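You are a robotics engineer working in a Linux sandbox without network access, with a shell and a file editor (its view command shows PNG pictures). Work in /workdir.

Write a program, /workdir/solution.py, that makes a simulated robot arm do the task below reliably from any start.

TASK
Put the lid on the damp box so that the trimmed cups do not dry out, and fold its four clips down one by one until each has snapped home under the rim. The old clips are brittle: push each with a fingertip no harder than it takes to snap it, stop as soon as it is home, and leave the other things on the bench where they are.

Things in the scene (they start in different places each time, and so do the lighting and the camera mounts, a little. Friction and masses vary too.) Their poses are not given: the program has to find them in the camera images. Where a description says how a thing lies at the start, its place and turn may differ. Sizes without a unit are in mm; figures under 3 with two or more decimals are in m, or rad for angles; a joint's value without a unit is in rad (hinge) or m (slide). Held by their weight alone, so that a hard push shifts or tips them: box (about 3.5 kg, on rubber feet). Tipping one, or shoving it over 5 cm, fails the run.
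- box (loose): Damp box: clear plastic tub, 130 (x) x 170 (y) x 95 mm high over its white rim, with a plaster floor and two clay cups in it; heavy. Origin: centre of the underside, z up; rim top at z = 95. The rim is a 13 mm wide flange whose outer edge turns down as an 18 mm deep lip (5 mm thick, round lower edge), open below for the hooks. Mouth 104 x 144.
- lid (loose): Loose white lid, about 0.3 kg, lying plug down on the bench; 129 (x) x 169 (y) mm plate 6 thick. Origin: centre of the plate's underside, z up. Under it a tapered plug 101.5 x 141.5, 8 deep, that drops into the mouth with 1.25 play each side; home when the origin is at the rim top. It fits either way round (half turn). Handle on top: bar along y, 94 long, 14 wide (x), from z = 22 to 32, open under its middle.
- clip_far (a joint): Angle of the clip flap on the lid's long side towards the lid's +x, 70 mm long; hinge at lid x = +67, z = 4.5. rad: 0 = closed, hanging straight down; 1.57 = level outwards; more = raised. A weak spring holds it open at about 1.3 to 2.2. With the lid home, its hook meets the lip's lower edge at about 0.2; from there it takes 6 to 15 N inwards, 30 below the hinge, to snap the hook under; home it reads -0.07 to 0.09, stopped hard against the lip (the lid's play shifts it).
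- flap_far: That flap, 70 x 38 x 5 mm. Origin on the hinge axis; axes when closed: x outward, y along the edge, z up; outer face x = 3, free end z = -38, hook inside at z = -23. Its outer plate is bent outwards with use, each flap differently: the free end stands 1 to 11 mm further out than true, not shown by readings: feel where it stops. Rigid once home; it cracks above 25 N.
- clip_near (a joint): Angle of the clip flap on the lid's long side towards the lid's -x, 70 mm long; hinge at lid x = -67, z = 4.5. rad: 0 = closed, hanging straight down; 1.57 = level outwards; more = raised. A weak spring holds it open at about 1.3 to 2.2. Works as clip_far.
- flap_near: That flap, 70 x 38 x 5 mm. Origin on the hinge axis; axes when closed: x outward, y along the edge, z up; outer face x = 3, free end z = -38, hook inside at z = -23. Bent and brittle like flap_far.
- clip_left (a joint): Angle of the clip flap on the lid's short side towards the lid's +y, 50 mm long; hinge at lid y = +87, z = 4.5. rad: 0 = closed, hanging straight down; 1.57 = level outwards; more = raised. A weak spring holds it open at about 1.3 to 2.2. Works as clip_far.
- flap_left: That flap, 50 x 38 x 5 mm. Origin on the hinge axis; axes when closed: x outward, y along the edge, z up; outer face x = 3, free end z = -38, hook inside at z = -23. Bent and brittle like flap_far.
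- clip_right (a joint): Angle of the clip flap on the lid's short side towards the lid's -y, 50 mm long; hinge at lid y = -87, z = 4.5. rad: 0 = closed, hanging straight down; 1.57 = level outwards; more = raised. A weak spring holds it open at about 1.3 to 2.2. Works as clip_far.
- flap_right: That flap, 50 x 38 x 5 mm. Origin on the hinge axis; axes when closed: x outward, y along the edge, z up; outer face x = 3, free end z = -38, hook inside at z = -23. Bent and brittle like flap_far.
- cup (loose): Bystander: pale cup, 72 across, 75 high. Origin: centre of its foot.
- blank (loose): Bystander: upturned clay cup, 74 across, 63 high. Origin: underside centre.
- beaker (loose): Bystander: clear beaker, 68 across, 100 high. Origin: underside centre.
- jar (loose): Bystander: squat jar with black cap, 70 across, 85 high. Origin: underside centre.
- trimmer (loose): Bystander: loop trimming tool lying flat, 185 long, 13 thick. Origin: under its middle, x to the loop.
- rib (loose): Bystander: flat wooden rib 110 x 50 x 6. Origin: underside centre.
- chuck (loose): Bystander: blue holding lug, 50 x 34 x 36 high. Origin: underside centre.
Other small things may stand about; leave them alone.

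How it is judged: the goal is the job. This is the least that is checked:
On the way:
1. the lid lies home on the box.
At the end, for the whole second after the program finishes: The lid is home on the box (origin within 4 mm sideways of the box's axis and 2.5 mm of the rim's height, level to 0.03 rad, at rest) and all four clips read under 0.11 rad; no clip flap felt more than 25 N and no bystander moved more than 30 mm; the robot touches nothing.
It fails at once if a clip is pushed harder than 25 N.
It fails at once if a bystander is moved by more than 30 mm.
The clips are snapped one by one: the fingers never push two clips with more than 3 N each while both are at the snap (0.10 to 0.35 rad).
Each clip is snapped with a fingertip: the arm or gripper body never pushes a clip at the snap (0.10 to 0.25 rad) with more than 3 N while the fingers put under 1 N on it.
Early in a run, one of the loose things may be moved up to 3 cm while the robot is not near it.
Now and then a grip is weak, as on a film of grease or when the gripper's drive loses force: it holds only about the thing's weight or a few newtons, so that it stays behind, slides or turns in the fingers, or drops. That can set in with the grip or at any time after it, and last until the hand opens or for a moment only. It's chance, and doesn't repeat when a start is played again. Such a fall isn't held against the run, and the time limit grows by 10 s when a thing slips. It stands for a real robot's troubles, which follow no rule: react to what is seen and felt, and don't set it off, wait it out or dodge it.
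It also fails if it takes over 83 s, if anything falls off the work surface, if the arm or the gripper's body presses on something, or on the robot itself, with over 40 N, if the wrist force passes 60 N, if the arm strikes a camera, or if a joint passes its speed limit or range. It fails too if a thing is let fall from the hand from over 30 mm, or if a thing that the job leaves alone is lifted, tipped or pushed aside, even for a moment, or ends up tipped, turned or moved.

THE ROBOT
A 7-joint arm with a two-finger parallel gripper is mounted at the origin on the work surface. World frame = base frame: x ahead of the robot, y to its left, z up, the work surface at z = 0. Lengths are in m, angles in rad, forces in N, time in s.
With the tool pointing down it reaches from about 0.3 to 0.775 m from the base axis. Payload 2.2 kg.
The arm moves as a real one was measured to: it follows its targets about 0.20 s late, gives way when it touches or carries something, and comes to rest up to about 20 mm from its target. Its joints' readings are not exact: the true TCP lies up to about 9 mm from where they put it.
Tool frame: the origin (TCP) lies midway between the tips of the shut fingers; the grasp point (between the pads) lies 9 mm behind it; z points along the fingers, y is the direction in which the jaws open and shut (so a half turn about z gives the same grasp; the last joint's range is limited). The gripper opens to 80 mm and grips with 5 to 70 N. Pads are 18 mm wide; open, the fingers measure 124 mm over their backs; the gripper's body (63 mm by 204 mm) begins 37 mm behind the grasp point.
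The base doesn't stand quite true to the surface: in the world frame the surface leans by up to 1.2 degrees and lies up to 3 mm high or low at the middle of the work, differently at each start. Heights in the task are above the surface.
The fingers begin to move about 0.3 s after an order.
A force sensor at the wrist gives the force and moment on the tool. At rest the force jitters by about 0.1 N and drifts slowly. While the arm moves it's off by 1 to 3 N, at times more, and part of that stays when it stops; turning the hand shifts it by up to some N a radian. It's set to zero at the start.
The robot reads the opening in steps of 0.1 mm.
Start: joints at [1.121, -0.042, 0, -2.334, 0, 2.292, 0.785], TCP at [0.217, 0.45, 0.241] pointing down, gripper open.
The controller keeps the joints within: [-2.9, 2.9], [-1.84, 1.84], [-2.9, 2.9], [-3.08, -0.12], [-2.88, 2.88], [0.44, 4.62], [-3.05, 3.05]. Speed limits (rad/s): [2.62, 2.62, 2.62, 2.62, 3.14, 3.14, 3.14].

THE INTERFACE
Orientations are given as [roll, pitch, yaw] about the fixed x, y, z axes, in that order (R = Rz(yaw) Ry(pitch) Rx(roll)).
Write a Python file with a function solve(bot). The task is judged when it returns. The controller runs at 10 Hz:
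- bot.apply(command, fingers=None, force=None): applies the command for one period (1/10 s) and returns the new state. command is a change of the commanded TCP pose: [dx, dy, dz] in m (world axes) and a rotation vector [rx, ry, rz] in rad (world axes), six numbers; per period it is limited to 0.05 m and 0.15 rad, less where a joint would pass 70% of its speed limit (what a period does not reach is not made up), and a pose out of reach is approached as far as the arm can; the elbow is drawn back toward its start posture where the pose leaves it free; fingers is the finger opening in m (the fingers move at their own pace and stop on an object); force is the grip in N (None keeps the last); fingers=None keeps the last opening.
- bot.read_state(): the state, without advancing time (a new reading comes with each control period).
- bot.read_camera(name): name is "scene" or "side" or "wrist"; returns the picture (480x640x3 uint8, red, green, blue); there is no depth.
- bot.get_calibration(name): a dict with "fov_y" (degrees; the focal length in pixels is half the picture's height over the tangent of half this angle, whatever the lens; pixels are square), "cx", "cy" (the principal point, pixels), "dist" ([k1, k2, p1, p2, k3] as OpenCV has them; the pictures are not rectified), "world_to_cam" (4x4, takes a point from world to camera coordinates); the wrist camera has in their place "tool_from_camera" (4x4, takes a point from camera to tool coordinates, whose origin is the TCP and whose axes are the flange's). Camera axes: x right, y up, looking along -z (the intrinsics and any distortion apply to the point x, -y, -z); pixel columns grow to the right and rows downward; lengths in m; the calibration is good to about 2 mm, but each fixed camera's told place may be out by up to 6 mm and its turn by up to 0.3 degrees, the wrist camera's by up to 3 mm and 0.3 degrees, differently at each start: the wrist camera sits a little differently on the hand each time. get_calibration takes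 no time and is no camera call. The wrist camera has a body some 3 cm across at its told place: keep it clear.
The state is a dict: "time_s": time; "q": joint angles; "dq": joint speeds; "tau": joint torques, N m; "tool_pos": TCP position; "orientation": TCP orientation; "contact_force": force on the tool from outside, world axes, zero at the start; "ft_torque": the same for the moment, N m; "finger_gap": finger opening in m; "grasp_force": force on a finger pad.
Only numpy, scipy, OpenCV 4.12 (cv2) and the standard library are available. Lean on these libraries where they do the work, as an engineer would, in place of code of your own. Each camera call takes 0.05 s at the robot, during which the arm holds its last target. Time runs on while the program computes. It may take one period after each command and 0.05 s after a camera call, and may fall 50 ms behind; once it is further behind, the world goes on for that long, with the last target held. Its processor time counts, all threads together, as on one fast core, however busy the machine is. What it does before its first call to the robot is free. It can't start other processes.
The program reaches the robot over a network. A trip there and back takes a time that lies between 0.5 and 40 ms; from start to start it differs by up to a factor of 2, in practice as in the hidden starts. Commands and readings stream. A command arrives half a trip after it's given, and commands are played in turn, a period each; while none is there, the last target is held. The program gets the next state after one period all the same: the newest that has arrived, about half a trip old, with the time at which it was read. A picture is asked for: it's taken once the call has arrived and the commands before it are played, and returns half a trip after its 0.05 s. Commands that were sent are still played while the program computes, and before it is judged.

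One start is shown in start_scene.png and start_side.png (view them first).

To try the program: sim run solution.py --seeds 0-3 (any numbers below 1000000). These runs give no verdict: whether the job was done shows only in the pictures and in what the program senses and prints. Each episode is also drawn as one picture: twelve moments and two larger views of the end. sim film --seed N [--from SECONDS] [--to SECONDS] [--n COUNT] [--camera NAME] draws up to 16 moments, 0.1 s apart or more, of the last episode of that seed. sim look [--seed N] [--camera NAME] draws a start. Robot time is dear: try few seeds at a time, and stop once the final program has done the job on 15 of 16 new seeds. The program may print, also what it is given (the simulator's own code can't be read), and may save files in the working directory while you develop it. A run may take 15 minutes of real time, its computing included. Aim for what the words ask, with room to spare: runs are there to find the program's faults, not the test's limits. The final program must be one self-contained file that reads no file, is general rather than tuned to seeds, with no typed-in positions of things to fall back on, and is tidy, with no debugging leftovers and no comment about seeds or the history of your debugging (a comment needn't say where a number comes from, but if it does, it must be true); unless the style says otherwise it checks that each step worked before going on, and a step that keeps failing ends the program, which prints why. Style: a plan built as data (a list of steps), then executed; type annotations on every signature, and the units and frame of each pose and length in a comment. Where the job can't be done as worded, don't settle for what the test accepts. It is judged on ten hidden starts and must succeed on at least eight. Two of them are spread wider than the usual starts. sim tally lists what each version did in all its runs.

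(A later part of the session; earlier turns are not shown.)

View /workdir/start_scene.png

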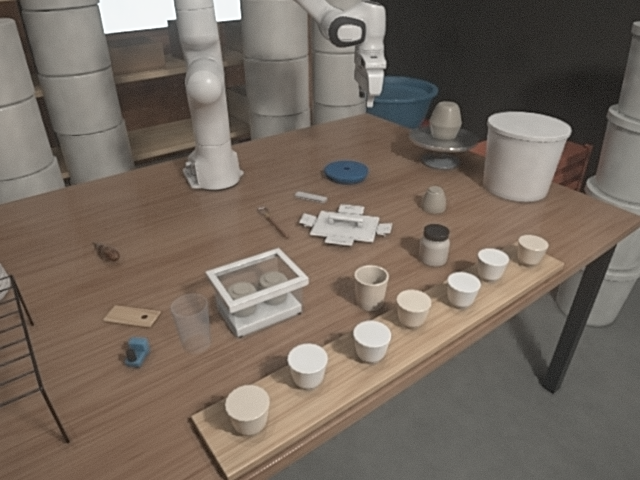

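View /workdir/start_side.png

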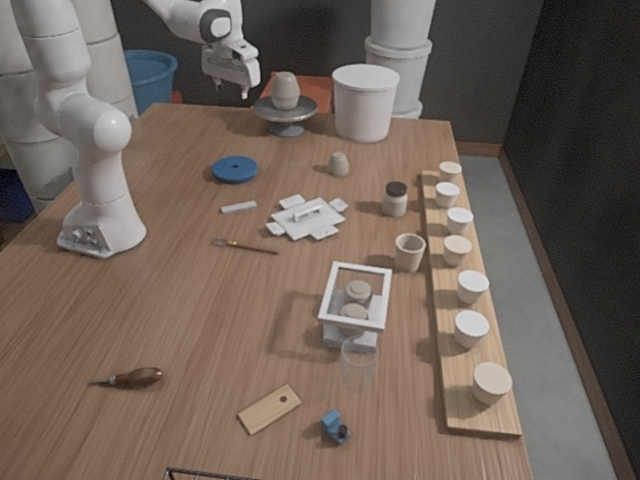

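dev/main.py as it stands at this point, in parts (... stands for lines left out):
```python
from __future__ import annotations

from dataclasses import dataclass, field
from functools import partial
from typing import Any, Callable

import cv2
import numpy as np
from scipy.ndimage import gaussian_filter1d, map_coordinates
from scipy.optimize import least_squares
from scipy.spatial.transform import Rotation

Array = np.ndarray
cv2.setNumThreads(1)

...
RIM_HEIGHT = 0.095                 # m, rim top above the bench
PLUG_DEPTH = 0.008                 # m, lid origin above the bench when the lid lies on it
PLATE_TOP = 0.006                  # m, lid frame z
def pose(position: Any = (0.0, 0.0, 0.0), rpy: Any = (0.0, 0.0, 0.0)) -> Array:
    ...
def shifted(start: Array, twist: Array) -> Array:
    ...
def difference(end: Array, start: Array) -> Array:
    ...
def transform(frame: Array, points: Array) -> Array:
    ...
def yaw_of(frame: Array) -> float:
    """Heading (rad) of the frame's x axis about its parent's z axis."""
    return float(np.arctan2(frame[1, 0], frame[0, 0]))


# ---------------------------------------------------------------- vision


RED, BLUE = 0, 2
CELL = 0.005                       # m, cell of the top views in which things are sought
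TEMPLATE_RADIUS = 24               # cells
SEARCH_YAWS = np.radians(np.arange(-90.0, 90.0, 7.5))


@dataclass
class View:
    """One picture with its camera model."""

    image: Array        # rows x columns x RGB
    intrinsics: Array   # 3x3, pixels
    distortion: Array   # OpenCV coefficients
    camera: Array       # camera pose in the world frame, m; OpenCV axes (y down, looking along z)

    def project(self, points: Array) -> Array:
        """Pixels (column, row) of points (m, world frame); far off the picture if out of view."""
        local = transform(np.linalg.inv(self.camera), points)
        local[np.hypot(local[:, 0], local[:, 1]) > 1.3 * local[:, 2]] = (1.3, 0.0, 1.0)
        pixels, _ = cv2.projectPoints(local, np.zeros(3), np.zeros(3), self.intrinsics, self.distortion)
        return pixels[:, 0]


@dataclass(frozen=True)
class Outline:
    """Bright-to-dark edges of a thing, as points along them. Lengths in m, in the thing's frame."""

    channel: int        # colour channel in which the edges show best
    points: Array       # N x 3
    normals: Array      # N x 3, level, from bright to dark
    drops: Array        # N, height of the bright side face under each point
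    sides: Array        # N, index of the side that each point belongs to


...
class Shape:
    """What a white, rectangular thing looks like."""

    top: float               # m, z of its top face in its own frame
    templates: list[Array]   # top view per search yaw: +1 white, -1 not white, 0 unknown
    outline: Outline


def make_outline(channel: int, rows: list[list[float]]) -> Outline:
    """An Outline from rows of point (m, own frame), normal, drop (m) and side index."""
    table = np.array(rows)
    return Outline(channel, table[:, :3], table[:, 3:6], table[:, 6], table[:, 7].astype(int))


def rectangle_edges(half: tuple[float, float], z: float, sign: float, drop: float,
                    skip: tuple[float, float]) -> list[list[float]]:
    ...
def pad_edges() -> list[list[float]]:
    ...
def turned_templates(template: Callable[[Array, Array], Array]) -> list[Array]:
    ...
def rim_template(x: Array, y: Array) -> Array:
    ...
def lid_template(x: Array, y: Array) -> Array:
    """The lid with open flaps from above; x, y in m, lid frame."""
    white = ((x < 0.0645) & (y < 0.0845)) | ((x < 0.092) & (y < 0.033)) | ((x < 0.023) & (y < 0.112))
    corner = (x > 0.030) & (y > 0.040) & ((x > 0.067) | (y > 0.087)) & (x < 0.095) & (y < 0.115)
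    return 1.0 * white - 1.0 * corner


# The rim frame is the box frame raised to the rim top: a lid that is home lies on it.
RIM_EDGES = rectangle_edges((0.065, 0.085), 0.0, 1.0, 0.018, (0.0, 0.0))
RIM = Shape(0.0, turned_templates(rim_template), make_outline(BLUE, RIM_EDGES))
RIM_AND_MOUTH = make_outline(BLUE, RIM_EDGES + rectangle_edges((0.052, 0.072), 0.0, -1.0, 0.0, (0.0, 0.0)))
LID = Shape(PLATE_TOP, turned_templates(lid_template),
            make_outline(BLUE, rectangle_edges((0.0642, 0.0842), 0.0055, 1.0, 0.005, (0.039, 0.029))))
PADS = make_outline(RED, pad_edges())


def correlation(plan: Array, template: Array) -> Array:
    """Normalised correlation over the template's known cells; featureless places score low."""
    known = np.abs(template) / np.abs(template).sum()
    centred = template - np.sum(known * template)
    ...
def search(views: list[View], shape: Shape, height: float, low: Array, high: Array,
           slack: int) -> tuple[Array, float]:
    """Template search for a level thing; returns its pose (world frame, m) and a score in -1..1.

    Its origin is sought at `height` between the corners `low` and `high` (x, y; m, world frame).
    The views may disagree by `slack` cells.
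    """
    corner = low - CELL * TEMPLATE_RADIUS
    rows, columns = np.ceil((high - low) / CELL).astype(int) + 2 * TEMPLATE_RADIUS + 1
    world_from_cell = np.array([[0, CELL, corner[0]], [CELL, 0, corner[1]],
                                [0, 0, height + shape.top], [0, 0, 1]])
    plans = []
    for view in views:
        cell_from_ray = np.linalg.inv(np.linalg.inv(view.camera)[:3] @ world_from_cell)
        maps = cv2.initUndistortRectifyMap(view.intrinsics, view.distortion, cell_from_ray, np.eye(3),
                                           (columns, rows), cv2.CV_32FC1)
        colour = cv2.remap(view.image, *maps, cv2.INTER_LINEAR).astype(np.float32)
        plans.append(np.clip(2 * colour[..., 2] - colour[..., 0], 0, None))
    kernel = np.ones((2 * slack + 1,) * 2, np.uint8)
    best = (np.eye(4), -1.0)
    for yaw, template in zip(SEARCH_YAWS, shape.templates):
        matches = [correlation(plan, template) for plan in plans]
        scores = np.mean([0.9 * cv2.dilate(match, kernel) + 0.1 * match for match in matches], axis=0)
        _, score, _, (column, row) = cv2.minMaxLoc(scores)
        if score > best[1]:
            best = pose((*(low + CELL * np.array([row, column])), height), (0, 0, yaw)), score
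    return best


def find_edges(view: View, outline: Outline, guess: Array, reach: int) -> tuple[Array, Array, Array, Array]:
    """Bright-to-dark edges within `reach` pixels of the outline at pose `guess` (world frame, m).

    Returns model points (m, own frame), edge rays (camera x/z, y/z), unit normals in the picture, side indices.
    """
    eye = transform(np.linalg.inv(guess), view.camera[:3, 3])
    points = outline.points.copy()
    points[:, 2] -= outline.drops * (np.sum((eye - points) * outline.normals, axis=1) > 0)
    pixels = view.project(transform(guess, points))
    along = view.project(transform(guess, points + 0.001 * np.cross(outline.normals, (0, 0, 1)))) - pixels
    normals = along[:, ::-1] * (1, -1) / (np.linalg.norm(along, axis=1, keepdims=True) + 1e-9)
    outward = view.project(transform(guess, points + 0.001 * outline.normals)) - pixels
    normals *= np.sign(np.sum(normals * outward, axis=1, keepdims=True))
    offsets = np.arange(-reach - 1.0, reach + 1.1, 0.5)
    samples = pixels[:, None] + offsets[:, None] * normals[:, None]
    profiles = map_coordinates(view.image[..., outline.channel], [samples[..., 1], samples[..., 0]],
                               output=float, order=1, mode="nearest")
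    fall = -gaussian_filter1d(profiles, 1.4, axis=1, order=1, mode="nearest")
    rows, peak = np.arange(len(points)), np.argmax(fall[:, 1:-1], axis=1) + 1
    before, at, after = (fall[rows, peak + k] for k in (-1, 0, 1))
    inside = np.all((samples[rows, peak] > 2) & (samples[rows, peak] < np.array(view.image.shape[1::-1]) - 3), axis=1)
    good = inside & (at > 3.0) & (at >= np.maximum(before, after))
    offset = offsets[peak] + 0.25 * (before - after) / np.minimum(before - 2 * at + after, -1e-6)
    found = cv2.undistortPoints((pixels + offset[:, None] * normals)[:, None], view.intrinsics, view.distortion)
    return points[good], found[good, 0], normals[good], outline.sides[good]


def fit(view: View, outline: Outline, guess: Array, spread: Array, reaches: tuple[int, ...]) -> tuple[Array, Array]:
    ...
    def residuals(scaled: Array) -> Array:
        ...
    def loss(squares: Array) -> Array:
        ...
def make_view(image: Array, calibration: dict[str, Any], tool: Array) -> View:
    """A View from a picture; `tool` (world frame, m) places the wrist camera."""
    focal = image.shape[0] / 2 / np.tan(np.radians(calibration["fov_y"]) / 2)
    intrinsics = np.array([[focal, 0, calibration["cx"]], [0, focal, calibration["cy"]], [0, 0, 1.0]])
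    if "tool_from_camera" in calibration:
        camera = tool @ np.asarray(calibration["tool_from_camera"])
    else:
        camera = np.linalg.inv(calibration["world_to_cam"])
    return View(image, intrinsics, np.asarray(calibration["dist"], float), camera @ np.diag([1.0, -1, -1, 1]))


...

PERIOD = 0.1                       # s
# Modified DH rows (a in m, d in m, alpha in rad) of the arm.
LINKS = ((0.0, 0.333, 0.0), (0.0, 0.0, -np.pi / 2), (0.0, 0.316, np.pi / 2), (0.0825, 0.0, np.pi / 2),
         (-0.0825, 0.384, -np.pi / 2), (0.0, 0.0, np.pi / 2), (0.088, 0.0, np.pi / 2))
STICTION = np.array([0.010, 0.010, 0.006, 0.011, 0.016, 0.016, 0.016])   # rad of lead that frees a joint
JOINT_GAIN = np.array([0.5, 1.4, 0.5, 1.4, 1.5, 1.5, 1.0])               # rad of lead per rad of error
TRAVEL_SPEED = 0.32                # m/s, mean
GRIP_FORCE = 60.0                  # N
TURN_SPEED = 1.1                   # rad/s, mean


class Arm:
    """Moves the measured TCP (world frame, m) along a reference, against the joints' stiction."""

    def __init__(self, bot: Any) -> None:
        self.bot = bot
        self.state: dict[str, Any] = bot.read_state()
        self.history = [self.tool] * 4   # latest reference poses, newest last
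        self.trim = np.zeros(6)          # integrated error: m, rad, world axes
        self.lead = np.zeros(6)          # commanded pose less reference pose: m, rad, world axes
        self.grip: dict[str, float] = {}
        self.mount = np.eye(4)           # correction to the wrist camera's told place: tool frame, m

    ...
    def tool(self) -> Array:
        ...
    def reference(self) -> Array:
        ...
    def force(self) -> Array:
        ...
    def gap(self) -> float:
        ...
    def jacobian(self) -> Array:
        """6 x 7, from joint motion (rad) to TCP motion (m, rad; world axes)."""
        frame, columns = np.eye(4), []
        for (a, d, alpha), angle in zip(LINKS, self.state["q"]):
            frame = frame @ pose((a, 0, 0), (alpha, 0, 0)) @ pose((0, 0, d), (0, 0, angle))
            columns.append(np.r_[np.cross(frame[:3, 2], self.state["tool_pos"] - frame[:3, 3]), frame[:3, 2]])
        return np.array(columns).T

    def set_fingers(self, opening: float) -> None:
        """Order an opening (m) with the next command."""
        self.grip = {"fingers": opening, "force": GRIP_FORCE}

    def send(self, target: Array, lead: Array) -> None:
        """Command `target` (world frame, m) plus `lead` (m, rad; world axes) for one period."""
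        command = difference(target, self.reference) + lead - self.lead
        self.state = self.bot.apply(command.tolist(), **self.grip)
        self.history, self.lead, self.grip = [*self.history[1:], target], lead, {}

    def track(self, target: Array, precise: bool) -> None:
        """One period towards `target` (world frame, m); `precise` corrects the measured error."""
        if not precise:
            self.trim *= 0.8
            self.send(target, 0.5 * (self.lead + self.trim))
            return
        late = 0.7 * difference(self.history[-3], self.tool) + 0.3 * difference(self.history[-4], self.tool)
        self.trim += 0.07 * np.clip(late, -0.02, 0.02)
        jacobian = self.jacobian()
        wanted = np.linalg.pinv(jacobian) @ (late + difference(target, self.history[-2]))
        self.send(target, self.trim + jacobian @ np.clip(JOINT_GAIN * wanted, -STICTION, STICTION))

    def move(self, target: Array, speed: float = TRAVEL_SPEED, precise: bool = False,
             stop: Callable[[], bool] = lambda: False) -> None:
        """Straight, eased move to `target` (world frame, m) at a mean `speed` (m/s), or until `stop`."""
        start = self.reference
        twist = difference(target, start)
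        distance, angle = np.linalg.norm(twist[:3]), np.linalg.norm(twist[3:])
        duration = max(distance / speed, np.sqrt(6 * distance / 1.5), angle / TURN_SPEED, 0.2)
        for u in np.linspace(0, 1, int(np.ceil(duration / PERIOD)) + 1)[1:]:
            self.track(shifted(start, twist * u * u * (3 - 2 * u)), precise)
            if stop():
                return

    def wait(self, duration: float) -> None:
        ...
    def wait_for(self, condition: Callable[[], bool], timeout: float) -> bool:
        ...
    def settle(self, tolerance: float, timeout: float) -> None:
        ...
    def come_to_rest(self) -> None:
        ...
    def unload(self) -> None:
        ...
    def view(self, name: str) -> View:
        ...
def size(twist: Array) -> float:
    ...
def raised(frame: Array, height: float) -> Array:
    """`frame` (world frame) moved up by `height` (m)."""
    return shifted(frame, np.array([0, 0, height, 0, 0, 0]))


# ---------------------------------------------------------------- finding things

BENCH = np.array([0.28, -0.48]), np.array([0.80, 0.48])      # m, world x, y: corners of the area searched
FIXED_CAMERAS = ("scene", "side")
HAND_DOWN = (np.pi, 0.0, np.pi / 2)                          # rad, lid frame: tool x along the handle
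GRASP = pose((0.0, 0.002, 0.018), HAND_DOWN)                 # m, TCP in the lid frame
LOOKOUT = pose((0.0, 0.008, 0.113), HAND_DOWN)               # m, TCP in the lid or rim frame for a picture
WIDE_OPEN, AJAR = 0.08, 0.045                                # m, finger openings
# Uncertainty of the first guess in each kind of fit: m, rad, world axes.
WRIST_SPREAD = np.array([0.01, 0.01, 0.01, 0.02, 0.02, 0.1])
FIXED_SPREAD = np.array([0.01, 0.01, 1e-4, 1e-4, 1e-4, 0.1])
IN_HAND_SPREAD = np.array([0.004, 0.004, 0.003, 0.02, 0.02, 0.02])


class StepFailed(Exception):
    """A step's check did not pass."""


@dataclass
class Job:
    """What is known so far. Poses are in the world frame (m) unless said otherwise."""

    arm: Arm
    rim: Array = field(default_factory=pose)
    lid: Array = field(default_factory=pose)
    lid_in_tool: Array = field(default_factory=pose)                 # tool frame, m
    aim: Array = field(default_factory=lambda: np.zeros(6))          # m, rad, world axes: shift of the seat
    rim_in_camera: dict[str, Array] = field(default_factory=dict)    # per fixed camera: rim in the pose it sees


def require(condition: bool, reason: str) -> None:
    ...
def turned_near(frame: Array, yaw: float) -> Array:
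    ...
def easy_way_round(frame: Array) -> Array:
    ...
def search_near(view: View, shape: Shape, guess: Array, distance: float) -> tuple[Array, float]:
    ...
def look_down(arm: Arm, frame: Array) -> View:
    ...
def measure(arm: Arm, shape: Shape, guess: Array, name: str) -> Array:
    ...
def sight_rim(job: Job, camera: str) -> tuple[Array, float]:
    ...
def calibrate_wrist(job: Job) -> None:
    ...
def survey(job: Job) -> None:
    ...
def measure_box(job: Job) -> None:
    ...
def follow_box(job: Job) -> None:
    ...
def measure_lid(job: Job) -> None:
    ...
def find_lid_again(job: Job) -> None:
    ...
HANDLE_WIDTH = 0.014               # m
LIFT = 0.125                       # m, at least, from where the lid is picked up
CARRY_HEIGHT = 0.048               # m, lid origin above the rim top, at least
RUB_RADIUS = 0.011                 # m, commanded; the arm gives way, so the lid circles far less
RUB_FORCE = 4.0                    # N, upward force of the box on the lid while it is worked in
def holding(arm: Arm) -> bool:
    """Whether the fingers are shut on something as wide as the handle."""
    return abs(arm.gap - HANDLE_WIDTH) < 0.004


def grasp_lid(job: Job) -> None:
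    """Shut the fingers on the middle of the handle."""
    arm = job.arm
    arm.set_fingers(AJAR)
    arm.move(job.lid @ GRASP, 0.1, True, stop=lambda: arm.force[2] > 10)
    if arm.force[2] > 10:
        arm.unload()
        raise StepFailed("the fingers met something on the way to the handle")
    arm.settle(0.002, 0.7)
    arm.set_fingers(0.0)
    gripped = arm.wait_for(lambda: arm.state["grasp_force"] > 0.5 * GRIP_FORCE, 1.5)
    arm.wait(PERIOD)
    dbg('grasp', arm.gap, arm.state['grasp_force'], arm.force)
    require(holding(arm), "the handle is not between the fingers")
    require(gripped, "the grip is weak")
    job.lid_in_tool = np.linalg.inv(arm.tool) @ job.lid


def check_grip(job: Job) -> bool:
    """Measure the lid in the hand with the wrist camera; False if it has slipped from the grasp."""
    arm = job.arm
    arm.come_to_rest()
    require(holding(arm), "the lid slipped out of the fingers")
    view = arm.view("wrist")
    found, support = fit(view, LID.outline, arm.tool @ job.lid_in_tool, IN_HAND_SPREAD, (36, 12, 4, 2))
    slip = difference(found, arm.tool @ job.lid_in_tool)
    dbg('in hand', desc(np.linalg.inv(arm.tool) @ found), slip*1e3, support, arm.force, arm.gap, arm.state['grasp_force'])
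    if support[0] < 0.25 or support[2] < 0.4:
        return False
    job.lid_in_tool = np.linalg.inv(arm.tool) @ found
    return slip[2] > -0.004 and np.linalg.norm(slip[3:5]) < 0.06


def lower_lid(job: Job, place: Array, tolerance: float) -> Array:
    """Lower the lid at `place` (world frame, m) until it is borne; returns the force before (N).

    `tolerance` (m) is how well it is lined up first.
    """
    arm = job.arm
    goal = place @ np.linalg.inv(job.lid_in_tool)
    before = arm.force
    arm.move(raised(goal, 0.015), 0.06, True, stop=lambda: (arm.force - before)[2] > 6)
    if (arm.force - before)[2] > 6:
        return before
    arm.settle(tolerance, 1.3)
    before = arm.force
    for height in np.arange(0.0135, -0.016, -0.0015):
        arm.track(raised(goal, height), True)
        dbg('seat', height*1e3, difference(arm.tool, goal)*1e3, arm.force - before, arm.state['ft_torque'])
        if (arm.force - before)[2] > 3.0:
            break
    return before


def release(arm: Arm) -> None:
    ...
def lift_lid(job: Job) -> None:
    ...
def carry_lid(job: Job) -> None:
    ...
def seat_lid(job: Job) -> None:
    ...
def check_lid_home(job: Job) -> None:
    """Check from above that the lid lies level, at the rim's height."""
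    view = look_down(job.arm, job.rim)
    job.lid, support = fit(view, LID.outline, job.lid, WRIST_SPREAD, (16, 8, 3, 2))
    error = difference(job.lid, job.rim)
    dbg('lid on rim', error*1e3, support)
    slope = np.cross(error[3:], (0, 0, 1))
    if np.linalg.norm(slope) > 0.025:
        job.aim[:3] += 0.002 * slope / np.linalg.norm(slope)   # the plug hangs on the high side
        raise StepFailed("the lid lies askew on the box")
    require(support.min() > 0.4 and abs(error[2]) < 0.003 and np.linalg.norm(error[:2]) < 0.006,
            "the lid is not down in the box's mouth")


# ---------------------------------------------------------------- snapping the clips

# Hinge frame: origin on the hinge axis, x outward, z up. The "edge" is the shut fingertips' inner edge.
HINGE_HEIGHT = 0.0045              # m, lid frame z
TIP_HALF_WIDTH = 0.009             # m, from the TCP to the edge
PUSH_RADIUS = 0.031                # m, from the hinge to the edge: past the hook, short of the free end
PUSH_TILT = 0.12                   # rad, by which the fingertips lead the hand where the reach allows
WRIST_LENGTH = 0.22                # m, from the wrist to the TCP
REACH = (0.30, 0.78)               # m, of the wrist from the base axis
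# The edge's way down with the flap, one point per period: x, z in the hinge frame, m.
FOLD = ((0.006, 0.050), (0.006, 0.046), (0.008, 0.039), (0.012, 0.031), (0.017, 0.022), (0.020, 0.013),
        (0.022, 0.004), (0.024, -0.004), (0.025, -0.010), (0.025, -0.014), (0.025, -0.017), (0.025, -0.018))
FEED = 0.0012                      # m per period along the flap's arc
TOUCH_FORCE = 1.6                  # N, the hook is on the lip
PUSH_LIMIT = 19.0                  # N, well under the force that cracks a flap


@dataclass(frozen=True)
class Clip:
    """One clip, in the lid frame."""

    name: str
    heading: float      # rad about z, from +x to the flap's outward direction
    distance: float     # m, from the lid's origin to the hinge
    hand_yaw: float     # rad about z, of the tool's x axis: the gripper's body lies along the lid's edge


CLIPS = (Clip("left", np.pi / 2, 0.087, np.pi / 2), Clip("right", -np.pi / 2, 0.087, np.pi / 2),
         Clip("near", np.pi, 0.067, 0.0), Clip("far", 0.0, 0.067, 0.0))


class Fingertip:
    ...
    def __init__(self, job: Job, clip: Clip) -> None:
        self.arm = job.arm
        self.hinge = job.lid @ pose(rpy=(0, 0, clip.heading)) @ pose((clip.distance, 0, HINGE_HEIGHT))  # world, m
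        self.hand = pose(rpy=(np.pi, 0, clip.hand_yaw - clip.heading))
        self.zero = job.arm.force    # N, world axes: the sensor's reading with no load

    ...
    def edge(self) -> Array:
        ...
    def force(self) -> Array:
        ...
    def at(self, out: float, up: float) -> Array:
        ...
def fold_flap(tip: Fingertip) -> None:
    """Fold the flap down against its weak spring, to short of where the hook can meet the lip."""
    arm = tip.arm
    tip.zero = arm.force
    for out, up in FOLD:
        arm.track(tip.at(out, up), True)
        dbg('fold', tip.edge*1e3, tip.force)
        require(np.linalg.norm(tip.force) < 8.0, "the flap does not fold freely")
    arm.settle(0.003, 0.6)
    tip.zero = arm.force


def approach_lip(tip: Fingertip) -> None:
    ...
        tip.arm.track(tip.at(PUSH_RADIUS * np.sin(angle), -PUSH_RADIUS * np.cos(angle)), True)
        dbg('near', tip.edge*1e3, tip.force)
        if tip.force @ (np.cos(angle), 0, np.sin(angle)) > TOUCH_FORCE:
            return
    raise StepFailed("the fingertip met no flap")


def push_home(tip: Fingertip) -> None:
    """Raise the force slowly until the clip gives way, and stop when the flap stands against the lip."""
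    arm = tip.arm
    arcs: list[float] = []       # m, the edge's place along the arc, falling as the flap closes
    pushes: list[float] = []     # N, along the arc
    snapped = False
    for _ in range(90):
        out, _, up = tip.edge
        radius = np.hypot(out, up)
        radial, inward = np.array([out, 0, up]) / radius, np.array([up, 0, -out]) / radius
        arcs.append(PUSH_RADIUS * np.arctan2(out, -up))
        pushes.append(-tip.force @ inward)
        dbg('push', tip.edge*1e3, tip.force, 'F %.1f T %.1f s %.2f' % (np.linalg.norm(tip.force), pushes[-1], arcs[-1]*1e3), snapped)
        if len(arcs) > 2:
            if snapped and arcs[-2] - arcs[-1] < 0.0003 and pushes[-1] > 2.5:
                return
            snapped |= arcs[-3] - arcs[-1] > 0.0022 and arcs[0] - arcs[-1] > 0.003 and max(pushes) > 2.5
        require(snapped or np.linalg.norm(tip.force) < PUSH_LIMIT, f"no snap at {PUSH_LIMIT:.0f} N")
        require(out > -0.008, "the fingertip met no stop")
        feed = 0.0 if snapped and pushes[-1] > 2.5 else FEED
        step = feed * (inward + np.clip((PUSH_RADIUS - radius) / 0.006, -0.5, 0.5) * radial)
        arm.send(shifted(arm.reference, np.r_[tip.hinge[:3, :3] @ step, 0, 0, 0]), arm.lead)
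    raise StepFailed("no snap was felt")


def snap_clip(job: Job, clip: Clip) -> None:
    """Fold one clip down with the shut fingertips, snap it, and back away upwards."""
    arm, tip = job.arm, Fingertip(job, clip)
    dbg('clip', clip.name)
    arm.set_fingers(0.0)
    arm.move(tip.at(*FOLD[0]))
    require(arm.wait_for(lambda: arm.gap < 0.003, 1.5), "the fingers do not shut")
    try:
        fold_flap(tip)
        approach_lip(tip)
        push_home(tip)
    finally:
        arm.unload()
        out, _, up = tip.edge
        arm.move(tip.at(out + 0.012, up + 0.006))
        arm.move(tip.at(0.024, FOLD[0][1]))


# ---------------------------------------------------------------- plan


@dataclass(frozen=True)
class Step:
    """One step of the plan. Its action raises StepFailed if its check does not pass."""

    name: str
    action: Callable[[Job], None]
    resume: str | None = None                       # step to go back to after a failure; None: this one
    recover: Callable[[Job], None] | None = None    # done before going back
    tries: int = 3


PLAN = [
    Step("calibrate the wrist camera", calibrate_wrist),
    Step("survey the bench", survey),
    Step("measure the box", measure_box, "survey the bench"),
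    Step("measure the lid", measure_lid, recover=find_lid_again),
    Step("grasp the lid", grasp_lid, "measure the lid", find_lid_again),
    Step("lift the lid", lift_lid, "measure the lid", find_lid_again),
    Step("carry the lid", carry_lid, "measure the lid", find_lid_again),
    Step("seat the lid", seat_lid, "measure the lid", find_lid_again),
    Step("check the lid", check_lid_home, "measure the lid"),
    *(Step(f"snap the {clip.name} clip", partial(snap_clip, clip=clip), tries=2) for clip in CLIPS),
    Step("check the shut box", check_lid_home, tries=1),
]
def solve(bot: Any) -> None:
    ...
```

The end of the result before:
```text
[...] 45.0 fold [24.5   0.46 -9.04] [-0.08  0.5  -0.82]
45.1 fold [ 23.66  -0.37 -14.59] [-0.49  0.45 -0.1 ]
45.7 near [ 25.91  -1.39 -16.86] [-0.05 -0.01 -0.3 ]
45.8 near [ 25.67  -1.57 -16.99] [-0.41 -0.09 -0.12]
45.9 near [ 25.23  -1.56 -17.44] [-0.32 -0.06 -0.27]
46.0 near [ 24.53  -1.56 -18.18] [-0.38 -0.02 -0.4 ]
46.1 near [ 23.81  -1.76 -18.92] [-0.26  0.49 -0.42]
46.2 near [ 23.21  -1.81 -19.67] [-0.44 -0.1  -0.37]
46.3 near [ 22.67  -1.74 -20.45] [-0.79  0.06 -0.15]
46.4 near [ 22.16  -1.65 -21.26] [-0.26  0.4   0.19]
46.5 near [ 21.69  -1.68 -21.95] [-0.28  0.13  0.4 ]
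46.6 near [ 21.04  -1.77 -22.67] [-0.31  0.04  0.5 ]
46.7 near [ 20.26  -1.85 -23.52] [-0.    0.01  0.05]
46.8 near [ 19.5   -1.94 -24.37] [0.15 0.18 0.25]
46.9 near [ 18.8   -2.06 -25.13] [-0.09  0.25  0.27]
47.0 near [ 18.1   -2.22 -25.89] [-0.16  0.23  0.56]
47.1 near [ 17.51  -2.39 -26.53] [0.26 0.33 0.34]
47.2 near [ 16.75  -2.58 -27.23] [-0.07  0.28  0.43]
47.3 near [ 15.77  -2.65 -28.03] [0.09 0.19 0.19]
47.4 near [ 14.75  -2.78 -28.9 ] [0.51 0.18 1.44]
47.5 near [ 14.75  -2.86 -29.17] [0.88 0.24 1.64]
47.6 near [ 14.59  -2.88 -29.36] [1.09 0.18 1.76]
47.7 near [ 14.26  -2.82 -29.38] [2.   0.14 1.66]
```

```bash
cd /workdir; python3 - <<'E'
s=open('dev/main.py').read()
def rep(a,b,n=1):
    global s
    assert s.count(a)>=1,a
    s=s.replace(a,b)
# edge features
rep("RED, BLUE = 0, 2\n","")
rep('''    channel: int        # colour channel in which the edges show best
''','''    tone: Callable[[Array], Array]   # from RGB to the brightness in which the edges show best
''')
rep('''def make_outline(channel: int, rows''','''def red(colour: Array) -> Array:
    """Sets the dark finger pads off from the wood."""
    return colour[..., 0]


def blue(colour: Array) -> Array:
    """Sets white off from the wood, sharply even in thin features."""
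    return colour[..., 2]


def paleness(colour: Array) -> Array:
    """Sets white off from the wood even where the white is in shadow."""
    return 0.6 * blue(colour) + 200 * np.minimum(blue(colour) / (red(colour) + 1), 1)


def make_outline(tone: Callable[[Array], Array], rows''')
rep("Outline(channel,","Outline(tone,")
rep("make_outline(BLUE, RIM_EDGES))","make_outline(paleness, RIM_EDGES))")
rep("make_outline(BLUE, RIM_EDGES +","make_outline(blue, RIM_EDGES +")
rep("make_outline(BLUE, rect","make_outline(paleness, rect")
rep("make_outline(RED","make_outline(red")
a=s.index("    profiles = map_coordinates"); b=s.index("    rows, peak =")
s=s[:a]+'''    fall = -gaussian_filter1d(outline.tone(view.colours(samples)), max(1.4, reach / 4), order=1, mode="nearest")
'''+s[b:]
rep("(at > 3.0)","(at > 2.0)")
rep(", map_coordinates","")
rep('''        return pixels[:, 0]
''','''        return pixels[:, 0]

    def colours(self, pixels: Array) -> Array:
        """RGB at a grid of pixels (rows x columns x 2)."""
        return cv2.remap(self.image, pixels.astype(np.float32), None, cv2.INTER_LINEAR,
                         borderMode=cv2.BORDER_REPLICATE)
''')
rep("return View(image, intr","return View(image.astype(np.float32), intr")
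rep("cv2.remap(view.image, *maps, cv2.INTER_LINEAR).astype(np.float32)","cv2.remap(view.image, *maps, cv2.INTER_LINEAR)")
rep("np.clip(2 * colour[..., 2] - colour[..., 0], 0, None)","np.clip(2 * blue(colour) - red(colour), 0, None)")
# arm
rep('''        self.trim = np.zeros(6)          #''','''        self.commanded = self.tool       # the controller's target: world frame, m
        self.trim = np.zeros(6)          #''')
rep('''        command = difference(target, self.reference) + lead - self.lead
''','''        command = difference(shifted(target, lead), self.commanded)
        # The controller drops whatever passes its limits, so stay within them and make it up later.
        command /= max(1.0, np.linalg.norm(command[:3]) / 0.048, np.linalg.norm(command[3:]) / 0.145,
                       np.max(np.abs(self.joint_motion(command)) / JOINT_STEP))
        self.commanded = shifted(self.commanded, command)
''')
rep('''    def set_fingers(''','''    def joint_motion(self, twist: Array) -> Array:
        """Joint motion (rad) that gives a small TCP motion (m, rad; world axes)."""
        return np.linalg.pinv(self.jacobian()) @ twist

    def set_fingers(''')
rep('''        self.trim += 0.07 * np.clip(late, -0.02, 0.02)
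        jacobian = self.jacobian()
        wanted = np.linalg.pinv(jacobian) @ (late + difference(target, self.history[-2]))
        self.send(target, self.trim + jacobian @''','''        ahead = difference(target, self.history[-2])
        self.trim += 0.08 * np.clip(late, -0.02, 0.02) / (1 + (size(ahead) / 0.012) ** 2)
        wanted = self.joint_motion(late + ahead)
        self.send(target, self.trim + self.jacobian() @''')
rep('''        duration = max(distance / speed, np.sqrt(6 * distance / 1.5), angle / TURN_SPEED, 0.2)
''','''        swing = np.max(np.abs(self.joint_motion(twist)[[1, 3]]))
        duration = max(distance / speed, angle / TURN_SPEED, np.sqrt(6 * swing / SWING_ACCELERATION),
                       np.sqrt(6 * distance / ACCELERATION), 2 * PERIOD)
''')
rep("GRIP_FORCE = 60.0 ","ACCELERATION = 1.5                 # m/s^2\nSWING_ACCELERATION = 1.8           # rad/s^2, shoulder and elbow: they lag unequally, which bends the path\nGRIP_FORCE = 60.0 ")
rep("TRAVEL_SPEED = 0.32","JOINT_STEP = 0.62 * PERIOD * np.array([2.62] * 4 + [3.14] * 3)           # rad per period, at most\nTRAVEL_SPEED = 0.32")
rep("TURN_SPEED = 1.1 ","TURN_SPEED = 0.95")
# grip
rep('''    """Whether the fingers are shut on something as wide as the handle."""
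    return abs(arm.gap - HANDLE_WIDTH) < 0.004''','''    """Whether there is still something between the gripping fingers."""
    return arm.gap > HANDLE_WIDTH / 2''')
rep('''require(holding(arm), "the handle is not between''','''require(abs(arm.gap - HANDLE_WIDTH) < 0.004, "the handle is not between''')
a=s.index("    found, support = fit(view, LID.outline, arm.tool @ job.lid_in_tool"); b=s.index("def lower_lid")
s=s[:a]+'''    expected = arm.tool @ job.lid_in_tool
    for reaches in ((12, 4, 2), (40, 12, 4, 2)):
        found, support = fit(view, LID.outline, expected, IN_HAND_SPREAD, reaches)
        lid_in_tool = np.linalg.inv(arm.tool) @ found
        slip = difference(found, expected)
        dbg('in hand', desc(lid_in_tool), slip*1e3, support, arm.force, arm.gap, arm.state['grasp_force'])
        if support[0] > 0.3 and support[2] > 0.6 and abs(lid_in_tool[1, 3]) < 0.0015:   # centred in the jaws
            job.lid_in_tool = lid_in_tool
            return slip[2] > -0.004 and np.linalg.norm(slip[3:5]) < 0.06
    return False


'''+s[b:]
# clips
rep("PUSH_RADIUS = 0.031 ","PUSH_RADIUS = 0.030 ")
rep("(0.025, -0.010), (0.025, -0.014), (0.025, -0.017), (0.025, -0.018))","(0.025, -0.010), (0.025, -0.014), (0.025, -0.016), (0.025, -0.017))")
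rep("FOLD = ((0.006, 0.050), (0.006, 0.046),","FOLD = ((0.006, 0.046),")
rep("FEED = 0.0012 ","CROSSING_HEIGHT = 0.072            # m, hinge frame z of the edge between clips, well above the handle\nFEED = 0.0012 ")
rep('''    tip.zero = arm.force
    for out, up in FOLD:''','''    arm.move(tip.at(*FOLD[0]), 0.06, True)
    arm.settle(0.005, 0.8)
    tip.zero = arm.force
    for out, up in FOLD[1:]:''')
rep("    arm.settle(0.003, 0.6)\n    tip.zero","    arm.settle(0.003, 0.5)\n    tip.zero")
a=s.index("def push_home"); b=s.index("# ---------------------------------------------------------------- plan")
s=s[:a]+'''def push_home(tip: Fingertip) -> bool:
    """Raise the force slowly until the clip gives way and the flap stops; False if it never gives."""
    arm = tip.arm
    arcs: list[float] = []       # m, the edge's place along the arc, falling as the flap closes
    pushes: list[float] = []     # N, along the arc
    loads: list[float] = []      # N, whole force
    snapped = False
    for _ in range(90):
        out, _, up = tip.edge
        radius = np.hypot(out, up)
        radial, inward = np.array([out, 0, up]) / radius, np.array([up, 0, -out]) / radius
        arcs.append(PUSH_RADIUS * np.arctan2(out, -up))
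        pushes.append(-tip.force @ inward)
        loads.append(float(np.linalg.norm(tip.force)))
        dbg('push', tip.edge*1e3, tip.force, 'F %.1f T %.1f s %.2f' % (np.linalg.norm(tip.force), pushes[-1], arcs[-1]*1e3), snapped)
        rise = 0.0               # N per period
        if len(arcs) > 2:
            # The snap: the fingertip, held back a moment ago, lurches forward.
            snapped |= arcs[-3] - arcs[-1] > 0.002 and arcs[0] - arcs[-1] > 0.003 and max(pushes[-5:-2]) > 2.2
            if snapped and arcs[-2] - arcs[-1] < 0.0003 and pushes[-1] > 2.2:
                return True
            rise = max(0.0, (loads[-1] - loads[-3]) / 2)
        if loads[-1] > PUSH_LIMIT or out < -0.008:
            return snapped and loads[-1] > PUSH_LIMIT
        feed = FEED * (1.0 if snapped else 0.8 / max(rise, 0.8))
        # Give way along the flap, which would otherwise lift the lid, but keep off its free end.
        slide = 0.00012 * (tip.force @ radial) - 0.25 * max(0.0, radius - PUSH_RADIUS - 0.003)
        step = feed * inward + np.clip(slide, -feed / 2, feed / 2) * radial
        arm.send(shifted(arm.reference, np.r_[tip.hinge[:3, :3] @ step, 0, 0, 0]), arm.lead)
    return False


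def snap_clip(job: Job, clip: Clip) -> None:
    """Fold one clip down with the shut fingertips, snap it, and back away upwards."""
    if clip.name in job.shut:
        return
    arm, tip = job.arm, Fingertip(job, clip)
    dbg('clip', clip.name)
    arm.set_fingers(0.0)
    arm.move(tip.at(FOLD[0][0], CROSSING_HEIGHT))
    require(arm.wait_for(lambda: arm.gap < 0.003, 1.5), "the fingers do not shut")
    try:
        fold_flap(tip)
        approach_lip(tip)
        snapped = push_home(tip)
        job.stops[clip.name] = float(np.arctan2(tip.edge[0] - FLAP_END[0], -tip.edge[2]))
        require(snapped, "no snap was felt")
        job.shut.add(clip.name)
    finally:
        arm.unload()
        out, _, up = tip.edge
        arm.move(tip.at(out + 0.012, up + 0.006))
        arm.move(tip.at(0.024, CROSSING_HEIGHT))


def flap_angle(view: View, hinge: Array) -> float:
    """Angle (rad) at which a flap's free end shows against the bench; `hinge` in the world frame, m."""
    angles = np.arange(0.1, 1.2, 0.02)
    line = np.array([(FLAP_END[0], y, FLAP_END[1]) for y in np.linspace(-0.016, 0.016, 9)])
    pixels = np.array([view.project(transform(hinge @ pose(rpy=(0, -angle, 0)), line)) for angle in angles])
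    tone = np.median(paleness(view.colours(pixels)), axis=1)
    background = np.flatnonzero(tone < tone[0] - max(25.0, np.ptp(tone) / 2))
    return float(angles[background[0]]) if len(background) else np.pi / 2


def look_at_flaps(job: Job) -> None:
    """See which of the pushed flaps stayed where the fingertip stopped: a loose one springs back."""
    arm = job.arm
    arm.set_fingers(WIDE_OPEN)
    arm.move(job.rim @ OVERVIEW)
    arm.come_to_rest()
    view = arm.view("wrist")
    lid, _ = fit(view, LID.outline, job.lid, WRIST_SPREAD, (12, 4, 2))
    dbg('overview', difference(lid, job.lid)*1e3, _)
    job.shut = {clip.name for clip in CLIPS if clip.name in job.stops
                and flap_angle(view, lid @ clip.hinge) < max(job.stops[clip.name] + 0.17, HIDDEN_ANGLE)}
    dbg('flaps', *['%s felt %.2f seen %.2f' % (c.name, job.stops[c.name], flap_angle(view, lid @ c.hinge)) for c in CLIPS if c.name in job.stops])


def check_clips(job: Job) -> None:
    """Check from above that every flap has stayed down."""
    look_at_flaps(job)
    loose = [clip.name for clip in CLIPS if clip.name not in job.shut]
    require(not loose, f"sprung back: {', '.join(loose)}")


'''+s[b:]
rep('''along the lid's edge

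''','''along the lid's edge

    @property
    def hinge(self) -> Array:
        """The hinge frame in the lid frame, m."""
        return pose(rpy=(0, 0, self.heading)) @ pose((self.distance, 0, HINGE_HEIGHT))

''')
rep("self.hinge = job.lid @ pose(rpy=(0, 0, clip.heading)) @ pose((clip.distance, 0, HINGE_HEIGHT))  # world, m","self.hinge = job.lid @ clip.hinge    # world frame, m")
rep("TIP_HALF_WIDTH = ","FLAP_END = (0.003, -0.038)         # m, hinge frame x, z of a true flap's outer corner when closed\nTIP_HALF_WIDTH = ")
rep("cracks a flap\n","""cracks a flap
# TCP in the rim frame (m) from which the wrist camera looks straight down on the lid's middle.
OVERVIEW = pose((-0.013, -0.035, 0.21), (0.313, 0.0, 0.0)) @ pose(rpy=HAND_DOWN)
HIDDEN_ANGLE = 0.38                # rad, below which a flap hardly shows past its hinge from there
""")
rep("rim in the pose it sees\n","""rim in the pose it sees
    stops: dict[str, float] = field(default_factory=dict)            # rad, slope of each flap where it stopped
    shut: set[str] = field(default_factory=set)                      # clips known to be home
""")
rep('''partial(snap_clip, clip=clip), tries=2) for clip in CLIPS),
''','''partial(snap_clip, clip=clip), recover=look_at_flaps, tries=2)
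      for clip in CLIPS),
    Step("check the clips", check_clips, f"snap the {CLIPS[0].name} clip", tries=2),
''')
open('dev/main.py','w').write(s)
E
cat > dev/a8.py <<'E'
import sys,pickle,glob; sys.path.insert(0,'dev')
from main import *
np.set_printoptions(precision=2,suppress=True,linewidth=200)
def desc(T): return np.r_[T[:3,3]*1e3,np.degrees(Rotation.from_matrix(T[:3,:3]).as_euler('xyz'))].round(2)
def P(d): return pose(d[:3]*1e-3,np.radians(d[3:]))
for f in sorted(glob.glob('dev/data/r_*')):
    D=pickle.load(open(f,'rb')); print(f); M=pose(-D['msgs'][0][1][1]*1e-3)
    W=[(s['time_s'],i,pose(s['tool_pos'],s['orientation'])) for n,i,s in D['shots'] if n=='wrist']
    for t,a in D['msgs']:
        _,i,T=min(W,key=lambda w:abs(w[0]-t)); v=make_view(i,D['cal']['wrist'],T@M)
        if a[0]=='look':
            G=P(a[-1]); F,q=fit(v,(RIM if a[1]=='box' else LID).outline,G,WRIST_SPREAD,(20,8,3,2)); print(a[1],difference(F,G)*1e3,q)
            if a[1]=='box': rim=F
        if a[0]=='in hand':
          for r in((12,4,2),(40,12,4,2)):
            F,q=fit(v,LID.outline,T@np.linalg.inv(GRASP),IN_HAND_SPREAD,r); print('hand',desc(np.linalg.inv(T)@F),a[1],q)
        if a[0]=='lid on rim':
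            F,q=fit(v,LID.outline,rim,WRIST_SPREAD,(16,8,3,2)); print('on',difference(F,rim)*1e3,a[1],q)
E
python3 dev/a8.py
```

```text
dev/data/r_324034.pkl
box [0.04 0.02 0.17 0.57 0.51 0.15] [0.88 1.   1.   0.97]
lid [ 0.02  0.07  0.32  1.15 -0.58  0.68] [0.79 0.98 1.   1.  ]
hand [  -0.6     0.02   17.93 -179.93    0.07   90.1 ] [ -0.6  -0.2  17.9 179.9   0.5  90.2] [0.6  0.43 1.   0.  ]
hand [  -0.6     0.08   17.93 -179.95   -0.01   90.09] [ -0.6  -0.2  17.9 179.9   0.5  90.2] [0.57 0.43 1.   0.  ]
hand [ -0.75  -0.01  17.79 179.97   0.09  90.12] [ -0.8  -0.1  17.9 179.9   0.3  90.1] [0.57 0.45 1.   0.  ]
hand [ -0.75  -0.01  17.78 179.96   0.1   90.12] [ -0.8  -0.1  17.9 179.9   0.3  90.1] [0.57 0.45 1.   0.  ]
on [  0.86  -0.01  -0.98  -5.32  -3.67 -10.26] [  0.86  -0.08  -1.15  -6.1   -3.22 -10.36] [1.   0.98 1.   1.  ]
on [  1.25  -0.44  -1.29  -7.39  -4.35 -10.5 ] [  1.23  -0.49  -1.4   -8.06  -4.18 -10.41] [1.   0.98 1.   1.  ]
dev/data/r_324541.pkl
box [-0.13  0.04  0.33  1.22 -2.27 -0.42] [0.82 1.   1.   0.94]
lid [ 0.03  0.05  0.38 -0.97  0.31  0.53] [1.   1.   0.53 1.  ]
hand [  -1.28    0.2    16.2  -179.61    0.15   90.06] [  -2.    -0.1   16.1 -179.9    0.3   90.3] [0.52 0.31 1.   0.  ]
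hand [  -1.28    0.2    16.18 -179.63    0.14   90.06] [  -2.    -0.1   16.1 -179.9    0.3   90.3] [0.52 0.31 1.   0.  ]
lid [-0.03  0.11  0.32  0.98  0.5  -0.74] [1. 1. 1. 1.]
on [ 1.3  -0.94 -0.72 -8.28 -0.24 -0.35] [ 1.15 -1.   -0.71 -8.46 -2.88 -0.05] [1. 1. 1. 1.]
on [ 1.47 -1.36 -0.93 -8.42 -1.36  0.52] [ 1.33 -1.41 -0.89 -8.58 -4.15  1.16] [1. 1. 1. 1.]
dev/data/r_339560.pkl
box [-0.03  0.1   0.2  -0.95 -0.06 -0.82] [1. 1. 1. 1.]
lid [ 0.1   0.08  0.32  1.51  0.51 -1.43] [0.62 1.   1.   0.97]
hand [  -1.6     0.     18.1  -179.8    -0.07   90.11] [  -1.6    0.    18.2 -179.8   -0.    90.1] [0.57 0.21 0.97 0.  ]
hand [  -1.6     0.     18.1  -179.8    -0.07   90.11] [  -1.6    0.    18.2 -179.8   -0.    90.1] [0.57 0.21 0.97 0.  ]
hand [  -1.51   -0.2    18.06 -179.85   -0.01   90.17] [  -0.5   -2.1   26.9 -179.6    1.4   90. ] [0.57 0.21 0.75 0.  ]
hand [  -1.51   -0.2    18.06 -179.85   -0.     90.17] [  -0.5   -2.1   26.9 -179.6    1.4   90. ] [0.57 0.21 0.75 0.  ]
on [  0.89  -0.25   0.73 -11.53 -10.92   1.11] [ 1.27 -2.41 -0.48  1.9   0.82 -4.14] [0.5  1.   0.91 1.  ]
on [  0.96  -0.59   0.52 -11.45 -10.27   2.71] [ 1.23 -2.55 -0.63  0.51  2.01 -3.84] [0.69 1.   0.72 1.  ]
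dev/data/r_354686.pkl
box [-0.03  0.07  0.16 -0.82 -0.05  0.66] [0.76 1.   1.   0.95]
lid [ 0.04 -0.    0.28 -0.14 -0.15 -0.31] [0.62 1.   1.   0.88]
hand [  -2.23    0.21   18.33 -179.85   -0.08   90.12] [  -2.3    0.1   18.4 -179.9    0.2   90.1] [0.57 0.33 1.   0.  ]
hand [  -2.23    0.21   18.33 -179.85   -0.08   90.12] [  -2.3    0.1   18.4 -179.9    0.2   90.1] [0.57 0.33 1.   0.  ]
hand [  -2.3     0.16   18.35 -179.83    0.05   90.13] [  -2.3    0.2   18.4 -179.9    0.1   90.1] [0.6  0.33 1.   0.  ]
hand [  -2.29    0.23   18.35 -179.84   -0.06   90.12] [  -2.3    0.2   18.4 -179.9    0.1   90.1] [0.57 0.36 1.   0.  ]
on [-3.41  7.87 -0.58 -7.32  2.77 -0.76] [ 0.56 -0.48 -0.64 -7.64 -0.2   0.61] [0.26 0.   0.75 0.88]
on [  2.02   5.73  -1.29 -13.83 -10.54   9.34] [ 0.79 -1.07 -0.48 -9.09 -3.08  0.48] [0.4  0.   0.53 0.81]
```

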